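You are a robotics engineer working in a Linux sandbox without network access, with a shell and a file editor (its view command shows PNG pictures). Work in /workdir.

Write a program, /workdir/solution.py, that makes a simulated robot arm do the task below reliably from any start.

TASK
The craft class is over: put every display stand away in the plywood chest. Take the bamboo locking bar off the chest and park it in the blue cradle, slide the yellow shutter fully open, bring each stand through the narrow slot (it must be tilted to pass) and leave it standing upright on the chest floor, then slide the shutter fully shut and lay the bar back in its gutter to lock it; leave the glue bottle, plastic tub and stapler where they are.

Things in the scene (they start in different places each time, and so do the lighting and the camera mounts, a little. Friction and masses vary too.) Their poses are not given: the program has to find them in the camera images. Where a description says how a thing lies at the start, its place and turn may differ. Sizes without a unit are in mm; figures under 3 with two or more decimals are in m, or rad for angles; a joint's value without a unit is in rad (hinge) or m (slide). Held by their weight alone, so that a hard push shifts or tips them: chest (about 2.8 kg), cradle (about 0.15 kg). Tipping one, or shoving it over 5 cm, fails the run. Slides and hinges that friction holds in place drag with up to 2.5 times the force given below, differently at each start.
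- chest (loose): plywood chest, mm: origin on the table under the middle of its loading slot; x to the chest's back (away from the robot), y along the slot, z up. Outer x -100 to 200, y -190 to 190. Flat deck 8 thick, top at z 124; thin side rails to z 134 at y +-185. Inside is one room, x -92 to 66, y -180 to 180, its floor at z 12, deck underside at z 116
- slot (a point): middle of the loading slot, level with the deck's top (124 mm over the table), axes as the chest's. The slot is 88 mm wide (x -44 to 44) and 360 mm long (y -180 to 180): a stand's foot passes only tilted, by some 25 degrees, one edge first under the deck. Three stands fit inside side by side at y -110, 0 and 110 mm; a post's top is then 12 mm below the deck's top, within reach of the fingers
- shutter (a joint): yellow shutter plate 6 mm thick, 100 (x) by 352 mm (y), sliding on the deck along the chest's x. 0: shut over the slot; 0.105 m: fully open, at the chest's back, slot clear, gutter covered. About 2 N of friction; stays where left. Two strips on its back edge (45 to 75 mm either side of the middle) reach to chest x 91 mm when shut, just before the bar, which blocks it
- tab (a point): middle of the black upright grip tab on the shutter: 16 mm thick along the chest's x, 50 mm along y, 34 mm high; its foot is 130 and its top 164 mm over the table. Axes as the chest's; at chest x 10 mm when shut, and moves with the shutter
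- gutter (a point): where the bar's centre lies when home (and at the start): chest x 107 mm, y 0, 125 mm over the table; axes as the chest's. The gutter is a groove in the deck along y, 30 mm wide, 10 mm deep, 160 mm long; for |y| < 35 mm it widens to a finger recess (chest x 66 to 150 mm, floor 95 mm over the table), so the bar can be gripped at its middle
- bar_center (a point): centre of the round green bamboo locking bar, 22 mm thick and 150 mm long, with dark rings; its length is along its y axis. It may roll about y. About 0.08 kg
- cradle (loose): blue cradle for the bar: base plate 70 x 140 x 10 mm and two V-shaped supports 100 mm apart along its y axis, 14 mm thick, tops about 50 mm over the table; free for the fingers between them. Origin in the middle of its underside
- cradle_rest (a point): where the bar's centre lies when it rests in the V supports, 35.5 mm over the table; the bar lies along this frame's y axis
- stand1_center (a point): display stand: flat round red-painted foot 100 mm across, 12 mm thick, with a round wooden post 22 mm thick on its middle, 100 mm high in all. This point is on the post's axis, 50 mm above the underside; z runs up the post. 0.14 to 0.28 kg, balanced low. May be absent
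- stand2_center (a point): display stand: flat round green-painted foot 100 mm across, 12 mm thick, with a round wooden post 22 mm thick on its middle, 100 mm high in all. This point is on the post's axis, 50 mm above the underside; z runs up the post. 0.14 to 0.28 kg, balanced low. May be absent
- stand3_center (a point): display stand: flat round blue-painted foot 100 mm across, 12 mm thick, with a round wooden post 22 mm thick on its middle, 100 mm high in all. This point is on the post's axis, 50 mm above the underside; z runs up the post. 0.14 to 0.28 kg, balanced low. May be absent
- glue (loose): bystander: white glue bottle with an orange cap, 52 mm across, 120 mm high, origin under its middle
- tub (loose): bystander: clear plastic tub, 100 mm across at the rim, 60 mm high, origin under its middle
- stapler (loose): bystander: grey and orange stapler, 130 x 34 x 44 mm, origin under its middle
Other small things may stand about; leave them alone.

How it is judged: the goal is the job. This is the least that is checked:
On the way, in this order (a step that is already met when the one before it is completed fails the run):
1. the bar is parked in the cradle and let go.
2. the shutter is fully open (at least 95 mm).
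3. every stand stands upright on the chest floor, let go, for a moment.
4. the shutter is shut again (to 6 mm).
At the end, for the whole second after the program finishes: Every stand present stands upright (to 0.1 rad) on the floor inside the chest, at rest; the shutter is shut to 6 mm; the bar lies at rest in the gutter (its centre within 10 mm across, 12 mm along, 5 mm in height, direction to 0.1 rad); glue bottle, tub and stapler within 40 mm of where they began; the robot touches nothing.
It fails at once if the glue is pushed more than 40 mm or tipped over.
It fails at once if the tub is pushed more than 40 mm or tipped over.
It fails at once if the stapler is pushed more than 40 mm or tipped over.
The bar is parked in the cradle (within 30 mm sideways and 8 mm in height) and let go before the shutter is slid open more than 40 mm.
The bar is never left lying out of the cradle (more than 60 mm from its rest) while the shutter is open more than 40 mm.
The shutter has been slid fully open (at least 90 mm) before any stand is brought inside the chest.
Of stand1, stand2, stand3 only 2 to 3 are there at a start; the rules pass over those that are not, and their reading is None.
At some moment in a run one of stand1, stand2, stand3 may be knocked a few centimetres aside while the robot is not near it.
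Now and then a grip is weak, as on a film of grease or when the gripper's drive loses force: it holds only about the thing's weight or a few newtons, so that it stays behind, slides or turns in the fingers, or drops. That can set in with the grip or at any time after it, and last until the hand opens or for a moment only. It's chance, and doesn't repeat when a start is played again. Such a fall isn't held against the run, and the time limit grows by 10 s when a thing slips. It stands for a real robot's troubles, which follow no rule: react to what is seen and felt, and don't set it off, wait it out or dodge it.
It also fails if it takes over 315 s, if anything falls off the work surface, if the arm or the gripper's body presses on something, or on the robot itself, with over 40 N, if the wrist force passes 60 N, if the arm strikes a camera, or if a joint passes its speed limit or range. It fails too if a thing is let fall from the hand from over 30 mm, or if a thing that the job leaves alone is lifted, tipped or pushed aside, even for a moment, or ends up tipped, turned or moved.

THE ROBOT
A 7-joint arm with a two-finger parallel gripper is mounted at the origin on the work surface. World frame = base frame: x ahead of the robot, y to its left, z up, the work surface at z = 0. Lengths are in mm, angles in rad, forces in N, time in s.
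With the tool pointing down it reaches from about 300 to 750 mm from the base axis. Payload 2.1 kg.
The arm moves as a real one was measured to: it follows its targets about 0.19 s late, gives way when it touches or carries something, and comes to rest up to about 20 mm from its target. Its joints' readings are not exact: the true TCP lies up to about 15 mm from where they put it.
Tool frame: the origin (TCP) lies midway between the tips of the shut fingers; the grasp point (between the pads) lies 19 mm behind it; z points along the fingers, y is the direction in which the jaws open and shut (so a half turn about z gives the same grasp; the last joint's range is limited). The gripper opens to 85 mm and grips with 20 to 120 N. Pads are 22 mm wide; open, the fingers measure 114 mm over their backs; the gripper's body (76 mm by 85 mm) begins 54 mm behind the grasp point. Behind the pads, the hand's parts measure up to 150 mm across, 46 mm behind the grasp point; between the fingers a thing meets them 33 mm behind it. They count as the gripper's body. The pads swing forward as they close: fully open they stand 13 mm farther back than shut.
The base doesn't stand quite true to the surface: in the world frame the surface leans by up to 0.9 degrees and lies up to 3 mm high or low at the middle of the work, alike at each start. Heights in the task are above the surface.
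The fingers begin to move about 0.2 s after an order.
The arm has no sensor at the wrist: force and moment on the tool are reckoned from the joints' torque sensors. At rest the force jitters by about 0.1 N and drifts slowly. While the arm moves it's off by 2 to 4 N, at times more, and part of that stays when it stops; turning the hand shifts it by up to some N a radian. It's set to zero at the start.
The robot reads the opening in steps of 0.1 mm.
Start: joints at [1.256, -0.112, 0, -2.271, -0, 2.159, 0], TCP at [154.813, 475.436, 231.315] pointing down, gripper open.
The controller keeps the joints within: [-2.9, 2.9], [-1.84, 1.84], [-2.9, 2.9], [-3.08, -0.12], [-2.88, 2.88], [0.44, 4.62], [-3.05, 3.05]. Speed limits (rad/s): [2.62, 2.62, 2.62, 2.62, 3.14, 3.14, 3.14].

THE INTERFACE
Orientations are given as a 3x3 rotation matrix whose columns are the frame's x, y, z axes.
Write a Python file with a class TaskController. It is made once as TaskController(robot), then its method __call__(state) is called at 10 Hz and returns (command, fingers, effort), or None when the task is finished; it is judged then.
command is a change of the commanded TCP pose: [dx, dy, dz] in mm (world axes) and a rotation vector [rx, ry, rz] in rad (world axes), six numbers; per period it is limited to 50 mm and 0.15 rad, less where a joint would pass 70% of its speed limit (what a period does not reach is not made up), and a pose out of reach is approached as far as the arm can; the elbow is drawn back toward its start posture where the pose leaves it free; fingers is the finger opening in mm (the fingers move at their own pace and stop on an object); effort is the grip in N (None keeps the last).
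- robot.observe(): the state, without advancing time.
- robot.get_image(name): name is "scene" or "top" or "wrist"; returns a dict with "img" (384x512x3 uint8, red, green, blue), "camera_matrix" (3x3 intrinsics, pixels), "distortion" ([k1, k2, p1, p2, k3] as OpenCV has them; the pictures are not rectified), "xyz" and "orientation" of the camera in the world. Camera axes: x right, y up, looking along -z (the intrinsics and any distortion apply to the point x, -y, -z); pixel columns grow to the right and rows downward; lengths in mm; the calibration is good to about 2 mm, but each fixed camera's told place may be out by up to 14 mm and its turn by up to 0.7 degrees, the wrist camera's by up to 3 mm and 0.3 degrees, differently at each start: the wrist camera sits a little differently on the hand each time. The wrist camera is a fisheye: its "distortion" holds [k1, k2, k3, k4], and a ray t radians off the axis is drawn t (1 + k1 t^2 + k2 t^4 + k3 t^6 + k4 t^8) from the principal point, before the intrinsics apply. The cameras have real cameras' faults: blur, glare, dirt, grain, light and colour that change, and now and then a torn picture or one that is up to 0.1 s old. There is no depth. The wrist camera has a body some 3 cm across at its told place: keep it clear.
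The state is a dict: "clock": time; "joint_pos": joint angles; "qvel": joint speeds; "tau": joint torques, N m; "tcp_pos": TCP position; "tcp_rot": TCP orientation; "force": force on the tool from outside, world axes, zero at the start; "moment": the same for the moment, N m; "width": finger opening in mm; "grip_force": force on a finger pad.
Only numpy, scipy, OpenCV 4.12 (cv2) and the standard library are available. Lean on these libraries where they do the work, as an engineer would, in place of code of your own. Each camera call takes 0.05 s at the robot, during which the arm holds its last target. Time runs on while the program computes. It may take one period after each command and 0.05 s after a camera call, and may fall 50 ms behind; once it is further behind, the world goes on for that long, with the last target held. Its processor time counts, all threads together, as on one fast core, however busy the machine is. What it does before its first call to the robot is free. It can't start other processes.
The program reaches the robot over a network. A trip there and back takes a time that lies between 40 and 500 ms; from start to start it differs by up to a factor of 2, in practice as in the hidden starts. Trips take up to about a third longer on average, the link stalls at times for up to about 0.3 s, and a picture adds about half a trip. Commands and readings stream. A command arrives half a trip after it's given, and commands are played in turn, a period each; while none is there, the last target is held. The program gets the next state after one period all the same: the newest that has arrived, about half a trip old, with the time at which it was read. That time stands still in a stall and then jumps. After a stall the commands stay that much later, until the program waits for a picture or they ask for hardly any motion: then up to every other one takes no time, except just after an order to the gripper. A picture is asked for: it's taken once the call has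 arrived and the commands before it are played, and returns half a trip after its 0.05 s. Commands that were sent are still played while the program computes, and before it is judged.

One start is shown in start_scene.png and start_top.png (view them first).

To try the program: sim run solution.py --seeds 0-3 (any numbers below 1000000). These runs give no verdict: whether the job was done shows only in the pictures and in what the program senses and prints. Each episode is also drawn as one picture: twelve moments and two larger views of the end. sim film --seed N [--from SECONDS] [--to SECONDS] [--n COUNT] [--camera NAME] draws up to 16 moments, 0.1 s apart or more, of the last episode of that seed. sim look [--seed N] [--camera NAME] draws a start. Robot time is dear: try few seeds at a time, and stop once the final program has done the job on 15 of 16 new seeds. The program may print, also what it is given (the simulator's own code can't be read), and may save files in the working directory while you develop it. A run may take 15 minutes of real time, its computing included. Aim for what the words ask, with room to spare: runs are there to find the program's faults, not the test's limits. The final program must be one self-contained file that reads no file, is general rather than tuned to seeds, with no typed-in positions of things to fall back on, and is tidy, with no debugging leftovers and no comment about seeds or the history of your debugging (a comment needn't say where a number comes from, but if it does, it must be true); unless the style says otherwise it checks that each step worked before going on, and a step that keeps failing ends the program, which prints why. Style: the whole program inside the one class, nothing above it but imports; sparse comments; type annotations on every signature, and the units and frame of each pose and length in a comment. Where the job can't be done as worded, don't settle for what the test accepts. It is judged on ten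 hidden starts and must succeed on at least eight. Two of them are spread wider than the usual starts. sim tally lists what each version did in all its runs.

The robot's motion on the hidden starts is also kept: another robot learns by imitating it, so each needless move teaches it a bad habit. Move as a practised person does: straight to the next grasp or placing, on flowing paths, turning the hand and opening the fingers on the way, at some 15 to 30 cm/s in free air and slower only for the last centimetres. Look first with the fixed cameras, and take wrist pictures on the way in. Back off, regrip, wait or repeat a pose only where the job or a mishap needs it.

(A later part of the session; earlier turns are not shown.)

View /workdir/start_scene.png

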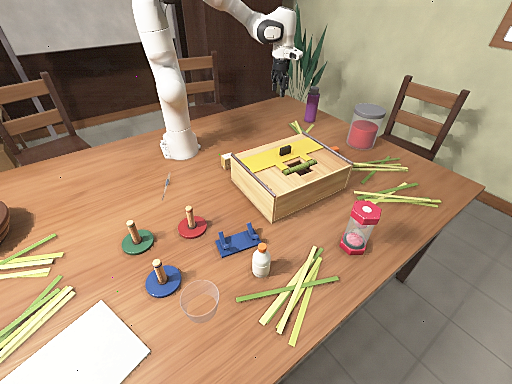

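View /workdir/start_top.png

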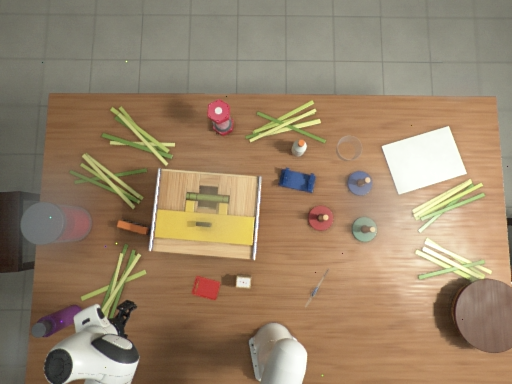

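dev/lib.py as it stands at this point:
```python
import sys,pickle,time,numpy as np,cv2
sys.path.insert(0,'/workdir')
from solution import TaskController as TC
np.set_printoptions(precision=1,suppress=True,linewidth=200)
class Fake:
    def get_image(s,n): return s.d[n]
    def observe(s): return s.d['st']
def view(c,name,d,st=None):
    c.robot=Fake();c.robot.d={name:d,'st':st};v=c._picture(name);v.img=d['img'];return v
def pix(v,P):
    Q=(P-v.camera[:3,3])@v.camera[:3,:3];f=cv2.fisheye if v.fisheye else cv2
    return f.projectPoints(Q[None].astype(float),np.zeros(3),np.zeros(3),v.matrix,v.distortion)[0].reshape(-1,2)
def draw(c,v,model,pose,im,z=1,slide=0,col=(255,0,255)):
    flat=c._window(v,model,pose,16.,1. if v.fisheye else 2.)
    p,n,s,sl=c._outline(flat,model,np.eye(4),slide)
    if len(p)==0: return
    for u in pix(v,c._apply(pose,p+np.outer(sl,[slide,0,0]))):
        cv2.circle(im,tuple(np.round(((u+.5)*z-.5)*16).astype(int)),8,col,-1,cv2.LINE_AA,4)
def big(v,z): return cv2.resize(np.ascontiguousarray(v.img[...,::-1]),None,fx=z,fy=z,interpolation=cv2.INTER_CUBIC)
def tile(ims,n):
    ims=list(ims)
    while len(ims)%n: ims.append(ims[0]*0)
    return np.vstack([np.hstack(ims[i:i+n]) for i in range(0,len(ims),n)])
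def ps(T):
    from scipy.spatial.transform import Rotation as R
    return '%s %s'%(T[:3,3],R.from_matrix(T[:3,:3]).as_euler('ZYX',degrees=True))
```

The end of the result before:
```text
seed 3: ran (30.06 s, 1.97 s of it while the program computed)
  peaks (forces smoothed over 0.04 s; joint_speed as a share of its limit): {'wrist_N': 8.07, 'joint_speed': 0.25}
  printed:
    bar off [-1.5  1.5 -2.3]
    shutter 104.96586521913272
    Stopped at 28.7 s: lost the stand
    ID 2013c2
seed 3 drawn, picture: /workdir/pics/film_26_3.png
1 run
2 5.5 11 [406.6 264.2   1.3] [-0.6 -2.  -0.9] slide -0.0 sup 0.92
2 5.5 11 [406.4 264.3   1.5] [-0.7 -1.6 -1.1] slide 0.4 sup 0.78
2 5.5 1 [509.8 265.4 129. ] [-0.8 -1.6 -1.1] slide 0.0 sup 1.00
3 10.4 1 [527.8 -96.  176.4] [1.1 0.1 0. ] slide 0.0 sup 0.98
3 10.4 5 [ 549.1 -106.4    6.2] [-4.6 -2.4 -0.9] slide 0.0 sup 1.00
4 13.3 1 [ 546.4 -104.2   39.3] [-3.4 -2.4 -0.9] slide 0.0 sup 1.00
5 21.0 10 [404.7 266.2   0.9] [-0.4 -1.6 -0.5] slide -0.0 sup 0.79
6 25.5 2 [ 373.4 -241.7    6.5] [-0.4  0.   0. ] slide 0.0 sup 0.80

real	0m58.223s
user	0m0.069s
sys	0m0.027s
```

View /workdir/dev/w.png

```bash
cd /workdir/dev; cat > tr.py <<'E'
from lib import *
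log,pics,fits=pickle.load(open(f'/workdir/dev/runs/{sys.argv[1]}.pkl','rb'))
a,b=float(sys.argv[2]),float(sys.argv[3]);k=int(sys.argv[4]) if len(sys.argv)>4 else 1
f=lambda v,p='%5.1f':' '.join(p%x for x in v)
for l in log[::k]:
    s=l['st']
    if a<=s['clock']<=b: print('%.2f'%s['clock'],f(l['hand'][:3],'%4.0f'),f(l['hand'][3:],'%.2f'),'|e',f(l['err'][:3]),'|t',f(l['trim'][:3]),'|F',f(s['force']),'w%.1f g%.0f'%(s['width'],s['grip_force']),l['w'])
E
python3 tr.py 3 5 30 2; python3 tr.py 3 27 30; sim film --seed 3 --from 26.5 --to 30 --n 8
```

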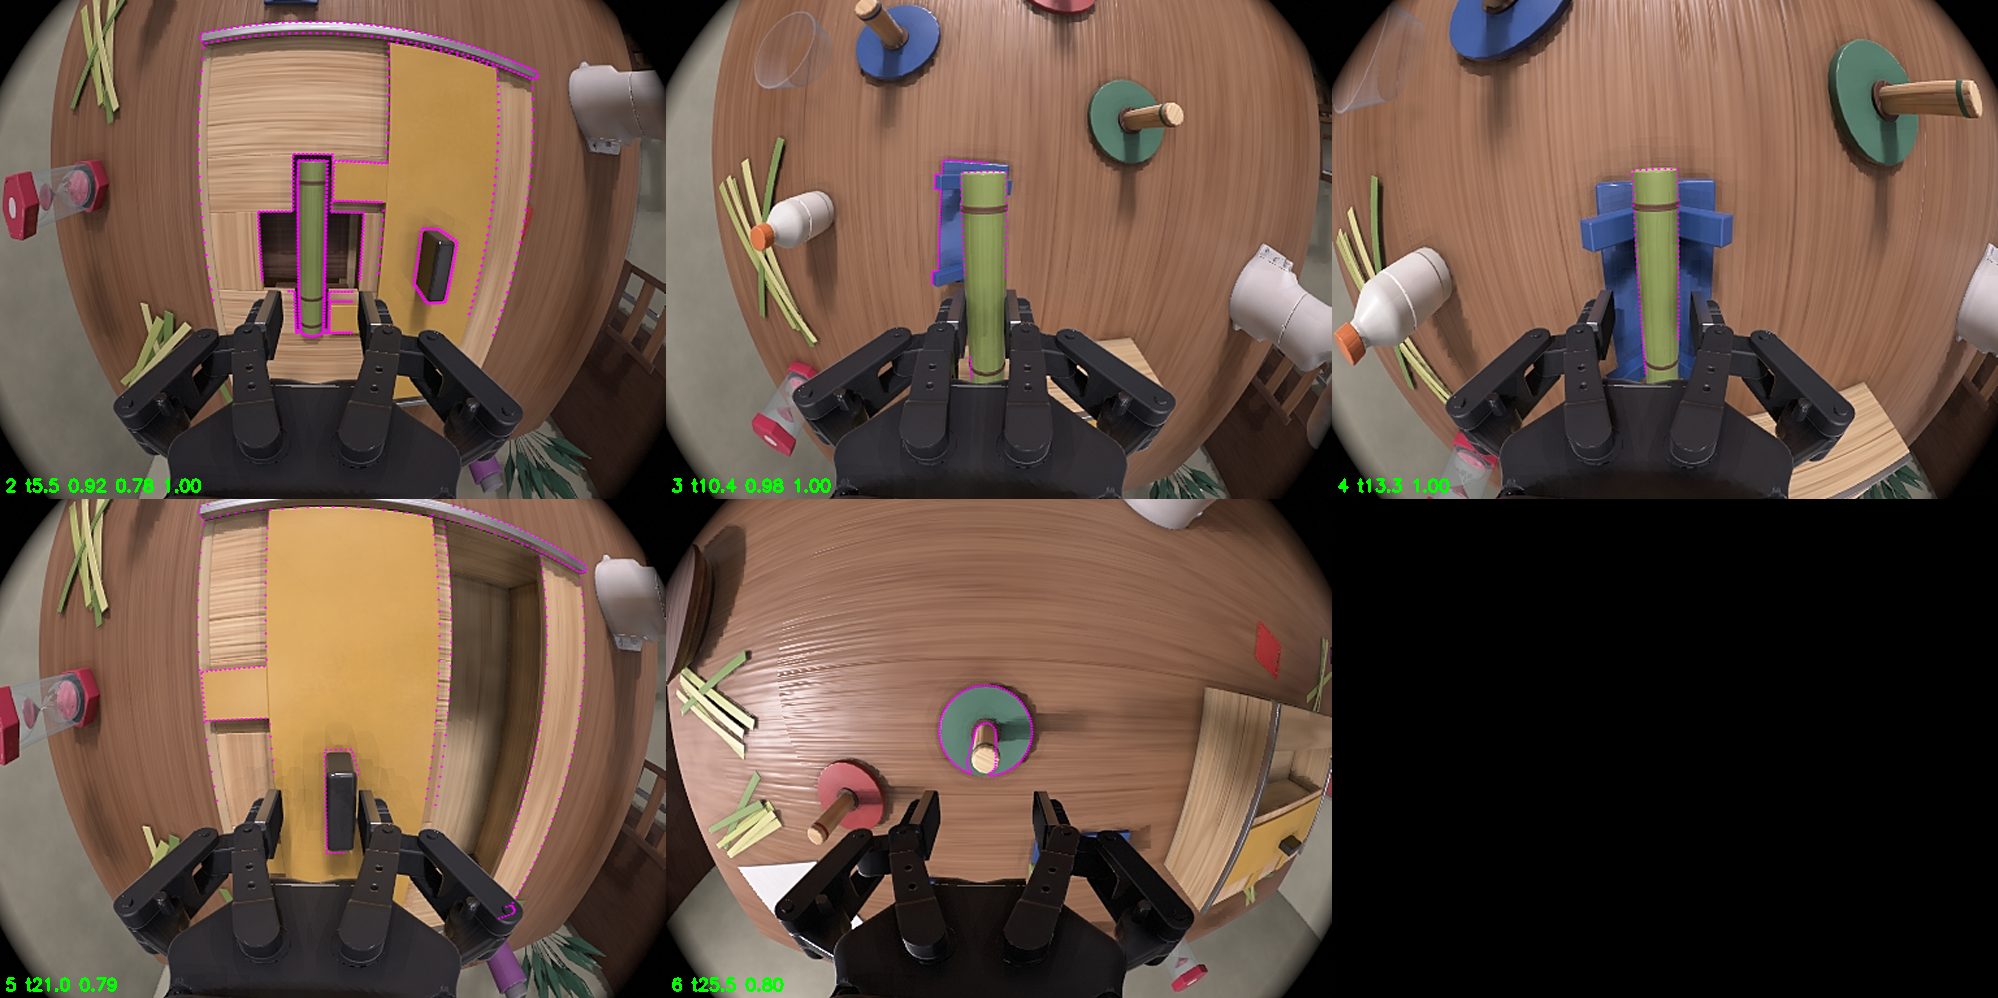

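```text
5.05  501  270  200 1.57 0.00 |e  -0.4  -0.1   0.1 |t   3.0   2.9   2.3 |F  -2.6  -0.2  -1.4 w44.0 g0 move_bar/look/settle
5.25  501  270  200 1.57 0.00 |e  -0.6  -0.3   0.1 |t   2.8   2.8   2.4 |F  -2.5   0.1  -1.5 w44.0 g0 move_bar/look/settle
5.87  502  270  196 1.57 0.00 |e  -0.4  -0.6   0.2 |t   2.7   2.7   2.4 |F  -1.9  -0.1  -1.5 w44.0 g0 move_bar/move
6.07  505  268  180 1.57 0.00 |e  -0.2  -0.8  -0.6 |t   2.6   2.4   2.3 |F  -2.0   0.2  -1.2 w44.0 g0 move_bar/move
6.27  509  266  156 1.56 0.00 |e   1.7  -0.4  -4.4 |t   2.9   2.3   1.8 |F  -1.2   0.7   0.3 w44.0 g0 move_bar/move
6.47  510  265  135 1.56 0.00 |e   2.8   0.9  -9.1 |t   3.5   2.4   1.5 |F  -0.5   0.4   0.7 w44.0 g0 move_bar/move
6.67  510  265  122 1.56 0.00 |e   0.0   1.4  -7.6 |t   3.6   2.7   1.2 |F  -0.3   0.4   1.2 w44.0 g0 move_bar/move
6.87  510  265  118 1.56 0.00 |e  -1.4   1.4  -2.7 |t   3.3   3.0   1.0 |F  -1.7  -0.5  -1.2 w44.0 g0 move_bar/move
7.07  510  265  118 1.56 0.00 |e  -1.8   0.6  -0.4 |t   2.9   3.2   1.0 |F  -1.6  -1.4  -0.6 w44.0 g0 move_bar/settle
7.27  510  265  118 1.56 0.00 |e  -2.2  -0.1  -0.6 |t   2.6   3.2   0.9 |F  -1.3  -1.8  -0.6 w44.0 g0 move_bar/grip
7.47  510  265  118 1.56 0.00 |e  -2.6  -0.6  -0.3 |t   2.6   3.2   0.9 |F  -1.7  -1.8  -1.1 w44.0 g0 move_bar/grip
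7.67  510  265  118 1.56 0.00 |e  -2.5  -0.9   0.2 |t   2.6   3.2   0.9 |F  -1.1  -1.8  -0.7 w28.3 g0 move_bar/grip
7.87  510  265  119 1.56 0.00 |e  -2.0  -1.5   0.0 |t   2.3   3.0   0.9 |F  -1.4  -1.8  -0.3 w20.2 g49 move_bar/move
8.07  510  265  135 1.56 0.00 |e  -2.0  -1.6   0.3 |t   1.7   2.5   1.0 |F  -1.7  -2.3   1.2 w20.2 g49 move_bar/move
8.27  511  254  162 1.56 0.00 |e  -2.0  -1.7   5.6 |t   1.1   2.0   1.6 |F  -1.3  -2.1  -2.3 w20.2 g49 move_bar/move
8.47  514  216  174 1.56 0.00 |e  -3.7  -5.9  16.3 |t   0.5   1.3   2.2 |F  -1.6  -1.1  -4.5 w20.2 g49 move_bar/move
8.67  518  163  174 1.56 0.00 |e  -4.3 -15.1  12.5 |t  -0.1   0.8   2.7 |F  -0.8   1.6  -3.8 w20.2 g49 move_bar/move
8.87  523  109  172 1.56 0.00 |e  -7.8 -20.2   2.1 |t  -0.8   0.5   3.0 |F  -1.1   1.4  -3.0 w20.2 g49 move_bar/move
9.07  527   56  171 1.56 0.00 |e  -7.9 -14.1   2.4 |t  -1.4   0.4   3.1 |F  -0.3   0.8  -3.2 w20.2 g49 move_bar/move
9.27  532    2  169 1.57 0.00 |e  -5.1 -11.0   4.0 |t  -1.8   0.4   3.4 |F  -2.0  -1.1  -2.6 w20.2 g49 move_bar/move
9.47  536  -51  168 1.57 0.00 |e  -2.4 -11.3   3.3 |t  -2.0   0.3   3.6 |F  -1.5  -0.2  -2.8 w20.2 g49 move_bar/move
9.67  539  -88  167 1.57 0.00 |e   0.4 -11.0   1.8 |t  -2.0   0.2   3.8 |F   0.2  -0.0  -2.7 w20.2 g49 move_bar/move
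9.87  540  -99  166 1.57 0.00 |e   6.9  -7.5   0.2 |t  -1.6   0.2   3.8 |F  -0.7  -0.6  -3.2 w20.2 g49 move_bar/move
10.07  540  -99  166 1.57 0.00 |e  12.0  -2.3  -1.7 |t   0.1   0.1   3.6 |F  -0.8   0.1  -2.7 w20.2 g49 move_bar/look/settle
10.27  540  -99  166 1.57 0.00 |e  12.1  -1.9  -2.4 |t   3.4  -0.2   3.0 |F  -0.6  -0.9  -2.5 w20.2 g49 move_bar/move
10.77  542 -101  157 1.55 0.00 |e   8.1  -4.4  -1.2 |t   5.9  -1.6   2.6 |F  -1.7  -0.6  -2.7 w20.2 g49 move_bar/move
10.97  545 -103  135 1.52 0.00 |e   7.0  -3.8  -3.5 |t   8.1  -2.8   2.0 |F  -1.9   0.2  -2.1 w20.2 g49 move_bar/move
11.17  548 -105  109 1.49 0.00 |e   5.8  -1.5  -7.6 |t   9.5  -3.3   1.4 |F  -1.1  -0.4  -1.6 w20.2 g49 move_bar/move
11.37  548 -105   83 1.49 0.00 |e   4.6   0.4  -8.4 |t  10.4  -3.3   1.1 |F  -1.0  -0.5  -2.0 w20.2 g49 move_bar/move
11.57  548 -105   59 1.49 0.00 |e   3.0   1.1  -6.2 |t  11.0  -3.1   1.0 |F  -1.7  -0.2  -3.2 w20.2 g49 move_bar/move
11.77  548 -105   42 1.49 0.00 |e   1.6   1.0  -5.0 |t  11.3  -3.0   0.8 |F  -1.4  -1.4  -2.6 w20.2 g49 move_bar/move
11.97  548 -105   35 1.49 0.00 |e   1.0   0.8  -3.5 |t  11.5  -2.8   0.7 |F   0.4  -0.4  -2.8 w20.2 g49 move_bar/move
12.17  548 -105   34 1.49 0.00 |e   0.7   0.9  -0.8 |t  11.7  -2.6   0.6 |F   0.1  -0.4  -3.7 w20.2 g49 move_bar/move
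12.37  548 -105   34 1.49 0.00 |e  -0.3   0.9   0.6 |t  11.7  -2.3   0.7 |F  -0.7  -1.0  -2.4 w20.2 g49 move_bar/settle
12.57  548 -105   34 1.49 0.00 |e  -1.2   0.6   0.1 |t  11.7  -2.3   0.7 |F  -0.7  -0.6  -2.6 w20.2 g49 move_bar/release
12.77  548 -105   34 1.49 0.00 |e  -1.8   0.2  -0.1 |t  11.7  -2.3   0.7 |F  -0.9  -1.0  -2.9 w20.8 g29 move_bar/release
12.97  548 -105   34 1.49 0.00 |e  -2.9  -0.4  -0.5 |t  11.2  -2.4   0.6 |F  -0.9  -0.8  -2.9 w43.9 g0 move_bar/look/settle
13.17  548 -105   35 1.49 0.00 |e  -3.3  -0.9  -0.6 |t  10.3  -2.6   0.4 |F  -1.2  -0.6  -2.8 w44.0 g0 slide/move
13.55  548 -105   51 1.49 0.00 |e  -3.4  -1.3  -0.3 |t   9.2  -3.0   0.3 |F  -0.9  -0.5  -3.0 w44.0 g0 slide/move
13.75  548 -105   88 1.49 0.00 |e  -4.0  -1.4   5.0 |t   8.2  -3.4   0.8 |F  -1.7  -0.7  -3.3 w44.0 g0 slide/move
13.95  548 -105  131 1.49 0.00 |e  -8.6  -0.1  16.6 |t   6.8  -3.5   1.3 |F  -0.8   0.4  -3.9 w44.0 g0 slide/move
14.15  546 -100  170 1.49 0.00 |e -11.7  -0.1  18.9 |t   5.5  -3.5   1.5 |F  -1.4   0.6  -3.1 w44.0 g0 slide/move
14.35  536  -73  190 1.50 0.00 |e -12.0   0.6  12.5 |t   4.2  -3.5   1.7 |F   0.4  -0.8  -3.1 w44.0 g0 slide/move
14.55  519  -26  193 1.50 0.00 |e -11.5   4.9   5.9 |t   3.0  -3.3   1.8 |F  -2.2  -1.2  -2.5 w44.0 g0 slide/move
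14.75  501   25  193 1.51 0.00 |e -16.2   9.7   0.8 |t   2.0  -3.1   1.9 |F  -1.8  -1.6  -2.0 w44.0 g0 slide/move
14.95  482   76  193 1.52 0.00 |e -17.0   5.4   2.6 |t   1.4  -3.1   2.0 |F  -0.5  -0.9  -2.4 w44.0 g0 slide/move
15.15  464  127  193 1.53 0.00 |e -13.5   1.1   4.0 |t   1.0  -3.1   2.3 |F   0.7  -1.9  -1.3 w44.0 g0 slide/move
15.35  445  177  193 1.54 0.00 |e -10.1   1.7   2.9 |t   0.6  -3.0   2.5 |F   0.1  -1.5  -1.7 w44.0 g0 slide/move
15.55  427  227  192 1.55 0.00 |e  -7.1   3.5   1.5 |t   0.4  -3.0   2.6 |F   0.1  -2.0  -3.0 w44.0 g0 slide/move
15.75  415  259  183 1.56 0.00 |e  -4.4   5.1   0.5 |t   0.2  -3.0   2.7 |F   2.6  -1.0  -1.8 w44.0 g0 slide/move
15.95  413  267  164 1.56 0.00 |e  -1.0   4.9  -2.9 |t   0.1  -2.9   2.5 |F   0.3  -1.3  -0.1 w44.0 g0 slide/move
16.15  413  267  149 1.56 0.00 |e   3.1   2.7  -9.9 |t   0.4  -2.9   2.0 |F  -1.6  -1.4  -1.3 w44.0 g0 slide/move
16.35  413  267  144 1.56 0.00 |e   4.5   2.4  -9.1 |t   1.2  -2.5   1.5 |F  -0.8  -1.3  -0.6 w44.0 g0 slide/move
16.55  413  267  143 1.56 0.00 |e   3.7   3.9  -3.9 |t   2.2  -1.6   1.0 |F  -1.5  -1.2  -2.0 w44.0 g0 slide/move
16.75  413  267  143 1.56 0.00 |e   2.5   3.7  -1.6 |t   3.0  -0.5   0.6 |F  -2.2  -1.3  -2.0 w44.0 g0 slide/settle
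16.95  413  267  143 1.56 0.00 |e   2.3   2.5  -1.5 |t   3.7   0.4   0.2 |F  -2.7  -1.0  -1.9 w44.0 g0 slide/settle
17.15  413  267  143 1.56 0.00 |e   2.3   1.5  -1.6 |t   4.4   0.9  -0.3 |F  -2.0  -0.9  -1.6 w44.0 g0 slide/settle
17.35  413  267  143 1.56 0.00 |e   2.1   1.2  -1.2 |t   5.1   1.2  -0.7 |F  -1.8  -0.5  -1.3 w44.0 g0 slide/settle
17.55  413  267  143 1.56 0.00 |e   2.0   1.1  -0.4 |t   5.7   1.6  -0.9 |F  -2.0  -0.4  -1.6 w44.0 g0 slide/settle
17.75  413  267  143 1.56 0.00 |e   1.9   1.1   0.3 |t   6.0   1.7  -0.9 |F  -1.7  -0.2  -1.2 w44.0 g0 slide/grip
17.95  413  267  143 1.56 0.00 |e   1.8   1.2   0.7 |t   6.0   1.7  -0.9 |F  -1.5   0.1  -1.2 w44.0 g0 slide/grip
18.15  413  267  143 1.56 0.00 |e   1.8   1.2   0.8 |t   6.0   1.7  -0.9 |F  -1.5  -0.0  -1.1 w29.5 g0 slide/grip
18.35  413  267  143 1.56 0.00 |e   1.8   1.2   0.7 |t   6.2   1.9  -0.8 |F  -3.8  -1.5   1.2 w15.6 g30 slide/move
18.55  423  267  143 1.56 0.00 |e   1.9   1.2   0.7 |t   6.8   2.3  -0.6 |F  -3.8  -1.6   0.6 w15.6 g30 slide/move
18.75  445  267  144 1.56 0.00 |e   5.2   1.1   0.8 |t   7.7   2.6  -0.4 |F  -5.0  -1.0  -0.9 w15.6 g30 slide/move
18.95  471  266  144 1.56 0.00 |e  12.4   0.9   1.1 |t   8.6   2.8  -0.1 |F  -5.5  -1.1  -2.9 w15.6 g29 slide/move
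19.15  495  266  145 1.56 0.00 |e  14.6   0.3   1.7 |t   9.0   2.9   0.2 |F  -6.3  -2.0  -2.3 w15.6 g29 slide/move
19.35  512  266  146 1.56 0.00 |e  14.4  -0.1   2.3 |t   9.4   2.9   0.6 |F  -5.8  -2.7  -1.1 w15.6 g30 slide/move
19.55  520  266  146 1.56 0.00 |e  11.9  -0.4   2.9 |t   9.8   2.9   1.1 |F  -4.8  -3.6  -2.5 w15.6 g31 slide/move
19.75  521  266  146 1.56 0.00 |e   7.5  -0.7   3.3 |t  10.4   2.7   1.9 |F  -4.2  -3.1  -1.8 w15.6 g33 slide/move
19.95  521  266  146 1.56 0.00 |e   3.7  -0.8   3.5 |t  11.2   2.5   2.9 |F  -5.2  -1.6  -0.1 w15.6 g34 slide/settle
20.15  521  266  146 1.56 0.00 |e   4.8  -0.7   3.5 |t  11.8   2.4   3.4 |F  -6.4  -1.9  -1.8 w15.6 g39 slide/release
20.35  521  266  146 1.56 0.00 |e   4.8  -0.6   3.5 |t  11.8   2.4   3.4 |F  -7.3  -1.7  -2.2 w15.6 g40 slide/release
20.55  521  266  146 1.56 0.00 |e   1.3  -1.6   1.9 |t  11.8   2.4   3.4 |F  -0.5  -0.1  -0.9 w30.1 g0 slide/release
20.75  521  266  146 1.56 0.00 |e  -5.9  -3.4  -2.4 |t  10.4   1.5   2.9 |F  -0.8  -0.6  -0.6 w44.0 g0 slide/look/settle
21.19  521  265  152 1.56 0.00 |e  -6.3  -3.1  -1.4 |t   8.5   0.5   2.3 |F  -0.6  -0.2  -1.0 w44.0 g0 stow/move
21.39  519  256  171 1.53 0.00 |e  -6.4  -3.1   0.2 |t   6.6  -0.4   2.2 |F  -0.4  -0.5  -0.7 w45.4 g0 stow/move
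21.59  509  222  183 1.42 0.00 |e  -7.2  -4.5   8.4 |t   4.8  -1.3   2.8 |F  -0.6  -0.1  -2.0 w53.9 g0 stow/move
21.79  494  171  181 1.26 0.00 |e -13.0  -9.7  10.0 |t   3.2  -1.8   3.4 |F   0.5   1.3  -0.4 w53.9 g0 stow/move
21.99  479  119  179 1.10 0.00 |e -20.6 -11.9   2.6 |t   2.0  -1.9   3.7 |F   0.5   1.1  -3.0 w53.9 g0 stow/move
22.19  464   67  176 0.94 0.00 |e -17.8  -5.9   0.5 |t   1.2  -2.0   3.7 |F   0.4  -0.9  -1.1 w53.9 g0 stow/move
22.39  449   16  173 0.78 0.00 |e -13.7  -4.0   0.3 |t   0.6  -2.0   3.8 |F  -0.6   0.5  -1.2 w53.9 g0 stow/move
22.59  434  -36  171 0.62 0.00 |e -10.3  -5.1   0.2 |t   0.2  -2.0   3.8 |F  -0.3  -0.9  -2.5 w53.9 g0 stow/move
22.79  419  -88  168 0.46 0.00 |e  -7.7  -4.8  -0.1 |t  -0.2  -2.1   3.8 |F   1.0   0.9  -2.6 w53.9 g0 stow/move
22.99  405 -140  166 0.30 0.00 |e  -5.5  -4.7  -0.6 |t  -0.4  -2.1   3.7 |F   1.6  -1.4  -1.8 w53.9 g0 stow/move
23.19  390 -191  163 0.14 0.00 |e  -3.5  -5.3  -1.1 |t  -0.5  -2.1   3.7 |F   0.6   1.0  -2.2 w53.9 g0 stow/move
23.39  380 -226  161 0.03 0.00 |e  -1.7  -6.2  -1.8 |t  -0.6  -2.2   3.6 |F   0.4  -2.3  -3.1 w53.9 g0 stow/move
23.59  377 -236  161 -0.01 0.00 |e   2.4  -6.5  -4.0 |t  -0.6  -2.2   3.3 |F   0.2  -1.9  -2.8 w53.9 g0 stow/move
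23.79  377 -237  161 -0.01 0.00 |e   7.9  -5.1  -4.2 |t   0.2  -2.3   2.6 |F  -1.4  -1.3  -1.3 w53.9 g0 stow/look/settle
23.99  377 -237  161 -0.01 0.00 |e   9.0  -4.5  -3.0 |t   2.4  -3.0   1.7 |F  -1.1  -0.7  -0.4 w53.9 g0 stow/look/settle
24.19  377 -237  161 -0.01 0.00 |e   7.3  -5.1  -2.1 |t   4.7  -4.5   1.0 |F  -1.5  -0.5  -0.6 w53.9 g0 stow/look/settle
24.39  377 -237  161 -0.01 0.00 |e   5.3  -4.2  -1.5 |t   6.5  -5.8   0.5 |F  -1.6   0.1  -0.5 w53.9 g0 stow/look/settle
24.59  377 -237  161 -0.01 0.00 |e   3.7  -2.0  -0.9 |t   7.7  -6.6   0.2 |F  -1.2  -0.3  -0.5 w53.9 g0 stow/look/settle
24.79  377 -237  161 -0.01 0.00 |e   2.1  -0.4  -0.3 |t   8.5  -6.8   0.1 |F  -1.6  -0.6  -1.3 w53.9 g0 stow/look/settle
24.99  377 -237  161 -0.01 0.00 |e   0.8   0.3   0.1 |t   8.8  -6.8   0.1 |F  -1.6  -0.1  -1.5 w53.9 g0 stow/look/settle
25.19  377 -237  161 -0.01 0.00 |e   0.0   0.5   0.3 |t   8.9  -6.6   0.1 |F  -1.7   0.1  -1.3 w53.9 g0 stow/look/settle
25.57  376 -237  157 -0.01 0.00 |e  -0.5   0.2   0.2 |t   8.7  -6.5   0.2 |F  -1.6   0.1  -1.4 w53.9 g0 stow/move
25.77  375 -239  141 -0.01 0.00 |e  -0.7   0.2  -0.6 |t   8.6  -6.5   0.1 |F  -1.5  -0.0  -1.2 w53.9 g0 stow/move
25.97  374 -241  116 -0.01 0.00 |e  -2.5   0.5  -5.1 |t   8.0  -6.4  -0.4 |F  -0.2   0.0  -1.3 w53.9 g0 stow/move
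26.17  373 -242   93 -0.01 0.00 |e  -4.6   1.6  -9.2 |t   7.1  -6.1  -0.8 |F   0.2   0.2  -0.9 w53.9 g0 stow/move
26.37  373 -242   79 -0.01 0.00 |e  -3.4   1.6  -7.3 |t   6.4  -5.8  -1.0 |F  -0.3  -1.0  -1.4 w53.9 g0 stow/move
26.57  373 -242   73 -0.01 0.00 |e  -2.2   1.1  -3.6 |t   5.9  -5.6  -1.2 |F   0.3  -0.8  -1.8 w53.9 g0 stow/move
26.77  373 -242   73 -0.01 0.00 |e  -2.0   0.9  -0.9 |t   5.4  -5.3  -1.3 |F   0.3  -2.0  -2.1 w53.9 g0 stow/move
26.97  373 -242   73 -0.01 0.00 |e  -2.3   1.3   0.1 |t   4.8  -5.0  -1.3 |F   0.7  -2.1  -1.5 w53.9 g0 stow/settle
27.17  373 -242   73 -0.01 0.00 |e  -2.4   1.6  -0.1 |t   4.8  -5.0  -1.3 |F   0.7  -2.4  -1.4 w53.9 g0 stow/grip
27.37  373 -242   73 -0.01 0.00 |e  -2.2   1.5   0.3 |t   4.8  -5.0  -1.3 |F   0.6  -2.6  -1.5 w53.4 g0 stow/grip
27.57  373 -242   73 -0.01 0.00 |e  -2.3   1.1   0.4 |t   4.8  -5.0  -1.3 |F  -0.4  -1.0  -1.1 w24.6 g1 stow/grip
27.77  373 -242   74 -0.01 0.00 |e  -3.2   1.9  -0.7 |t   4.3  -4.7  -1.4 |F   0.4  -3.6  -1.6 w19.8 g98 stow/move
27.97  373 -242   89 -0.01 0.00 |e  -3.4   2.3  -0.6 |t   3.2  -4.0  -1.7 |F   0.6  -4.1  -2.2 w21.7 g8 stow/move
28.17  373 -242  127 -0.01 0.00 |e  -3.5   2.3   4.9 |t   2.2  -3.3  -1.2 |F   0.3  -4.2  -3.3 w21.7 g8 stow/move
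28.37  373 -242  170 -0.01 0.00 |e  -3.9   1.9  19.7 |t   1.5  -2.9  -0.7 |F   0.8  -3.8  -5.0 w21.7 g7 stow/move
28.57  373 -239  211 -0.01 0.00 |e  -5.3   0.5  24.1 |t   0.9  -2.8  -0.4 |F   1.2  -1.9  -3.5 w15.1 g0 stow/move
27.07  373 -242   73 -0.01 0.00 |e  -2.4   1.4  -0.1 |t   4.8  -5.0  -1.3 |F   0.6  -2.2  -1.3 w53.9 g0 stow/grip
27.17  373 -242   73 -0.01 0.00 |e  -2.4   1.6  -0.1 |t   4.8  -5.0  -1.3 |F   0.7  -2.4  -1.4 w53.9 g0 stow/grip
27.27  373 -242   73 -0.01 0.00 |e  -2.4   1.6   0.1 |t   4.8  -5.0  -1.3 |F   0.5  -2.4  -1.3 w53.9 g0 stow/grip
27.37  373 -242   73 -0.01 0.00 |e  -2.2   1.5   0.3 |t   4.8  -5.0  -1.3 |F   0.6  -2.6  -1.5 w53.4 g0 stow/grip
27.47  373 -242   73 -0.01 0.00 |e  -2.1   1.5   0.4 |t   4.8  -5.0  -1.3 |F   0.4  -2.5  -1.8 w39.6 g0 stow/grip
27.57  373 -242   73 -0.01 0.00 |e  -2.3   1.1   0.4 |t   4.8  -5.0  -1.3 |F  -0.4  -1.0  -1.1 w24.6 g1 stow/grip
27.67  373 -242   73 -0.01 0.00 |e  -3.6   2.0  -1.1 |t   4.8  -5.0  -1.3 |F   0.8  -3.6  -4.8 w19.8 g98 stow/grip
27.77  373 -242   74 -0.01 0.00 |e  -3.2   1.9  -0.7 |t   4.3  -4.7  -1.4 |F   0.4  -3.6  -1.6 w19.8 g98 stow/move
27.87  373 -242   79 -0.01 0.00 |e  -3.6   2.4  -1.0 |t   3.7  -4.3  -1.6 |F   0.4  -4.3  -2.5 w21.0 g41 stow/move
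27.97  373 -242   89 -0.01 0.00 |e  -3.4   2.3  -0.6 |t   3.2  -4.0  -1.7 |F   0.6  -4.1  -2.2 w21.7 g8 stow/move
28.07  373 -242  106 -0.01 0.00 |e  -3.4   2.3   0.8 |t   2.7  -3.6  -1.6 |F   0.4  -4.2  -2.4 w21.7 g8 stow/move
28.17  373 -242  127 -0.01 0.00 |e  -3.5   2.3   4.9 |t   2.2  -3.3  -1.2 |F   0.3  -4.2  -3.3 w21.7 g8 stow/move
28.27  373 -242  148 -0.01 0.00 |e  -4.0   2.5  12.1 |t   1.8  -3.0  -0.9 |F   0.3  -4.0  -4.5 w21.7 g7 stow/move
28.37  373 -242  170 -0.01 0.00 |e  -3.9   1.9  19.7 |t   1.5  -2.9  -0.7 |F   0.8  -3.8  -5.0 w21.7 g7 stow/move
28.47  373 -241  191 -0.01 0.00 |e  -4.0   1.0  24.1 |t   1.2  -2.8  -0.5 |F   0.0  -1.2  -5.1 w21.7 g5 stow/move
28.57  373 -239  211 -0.01 0.00 |e  -5.3   0.5  24.1 |t   0.9  -2.8  -0.4 |F   1.2  -1.9  -3.5 w15.1 g0 stow/move
picture: /workdir/dev/pics/part_0_3.png
```

View /workdir/dev/pics/part_0_3.png

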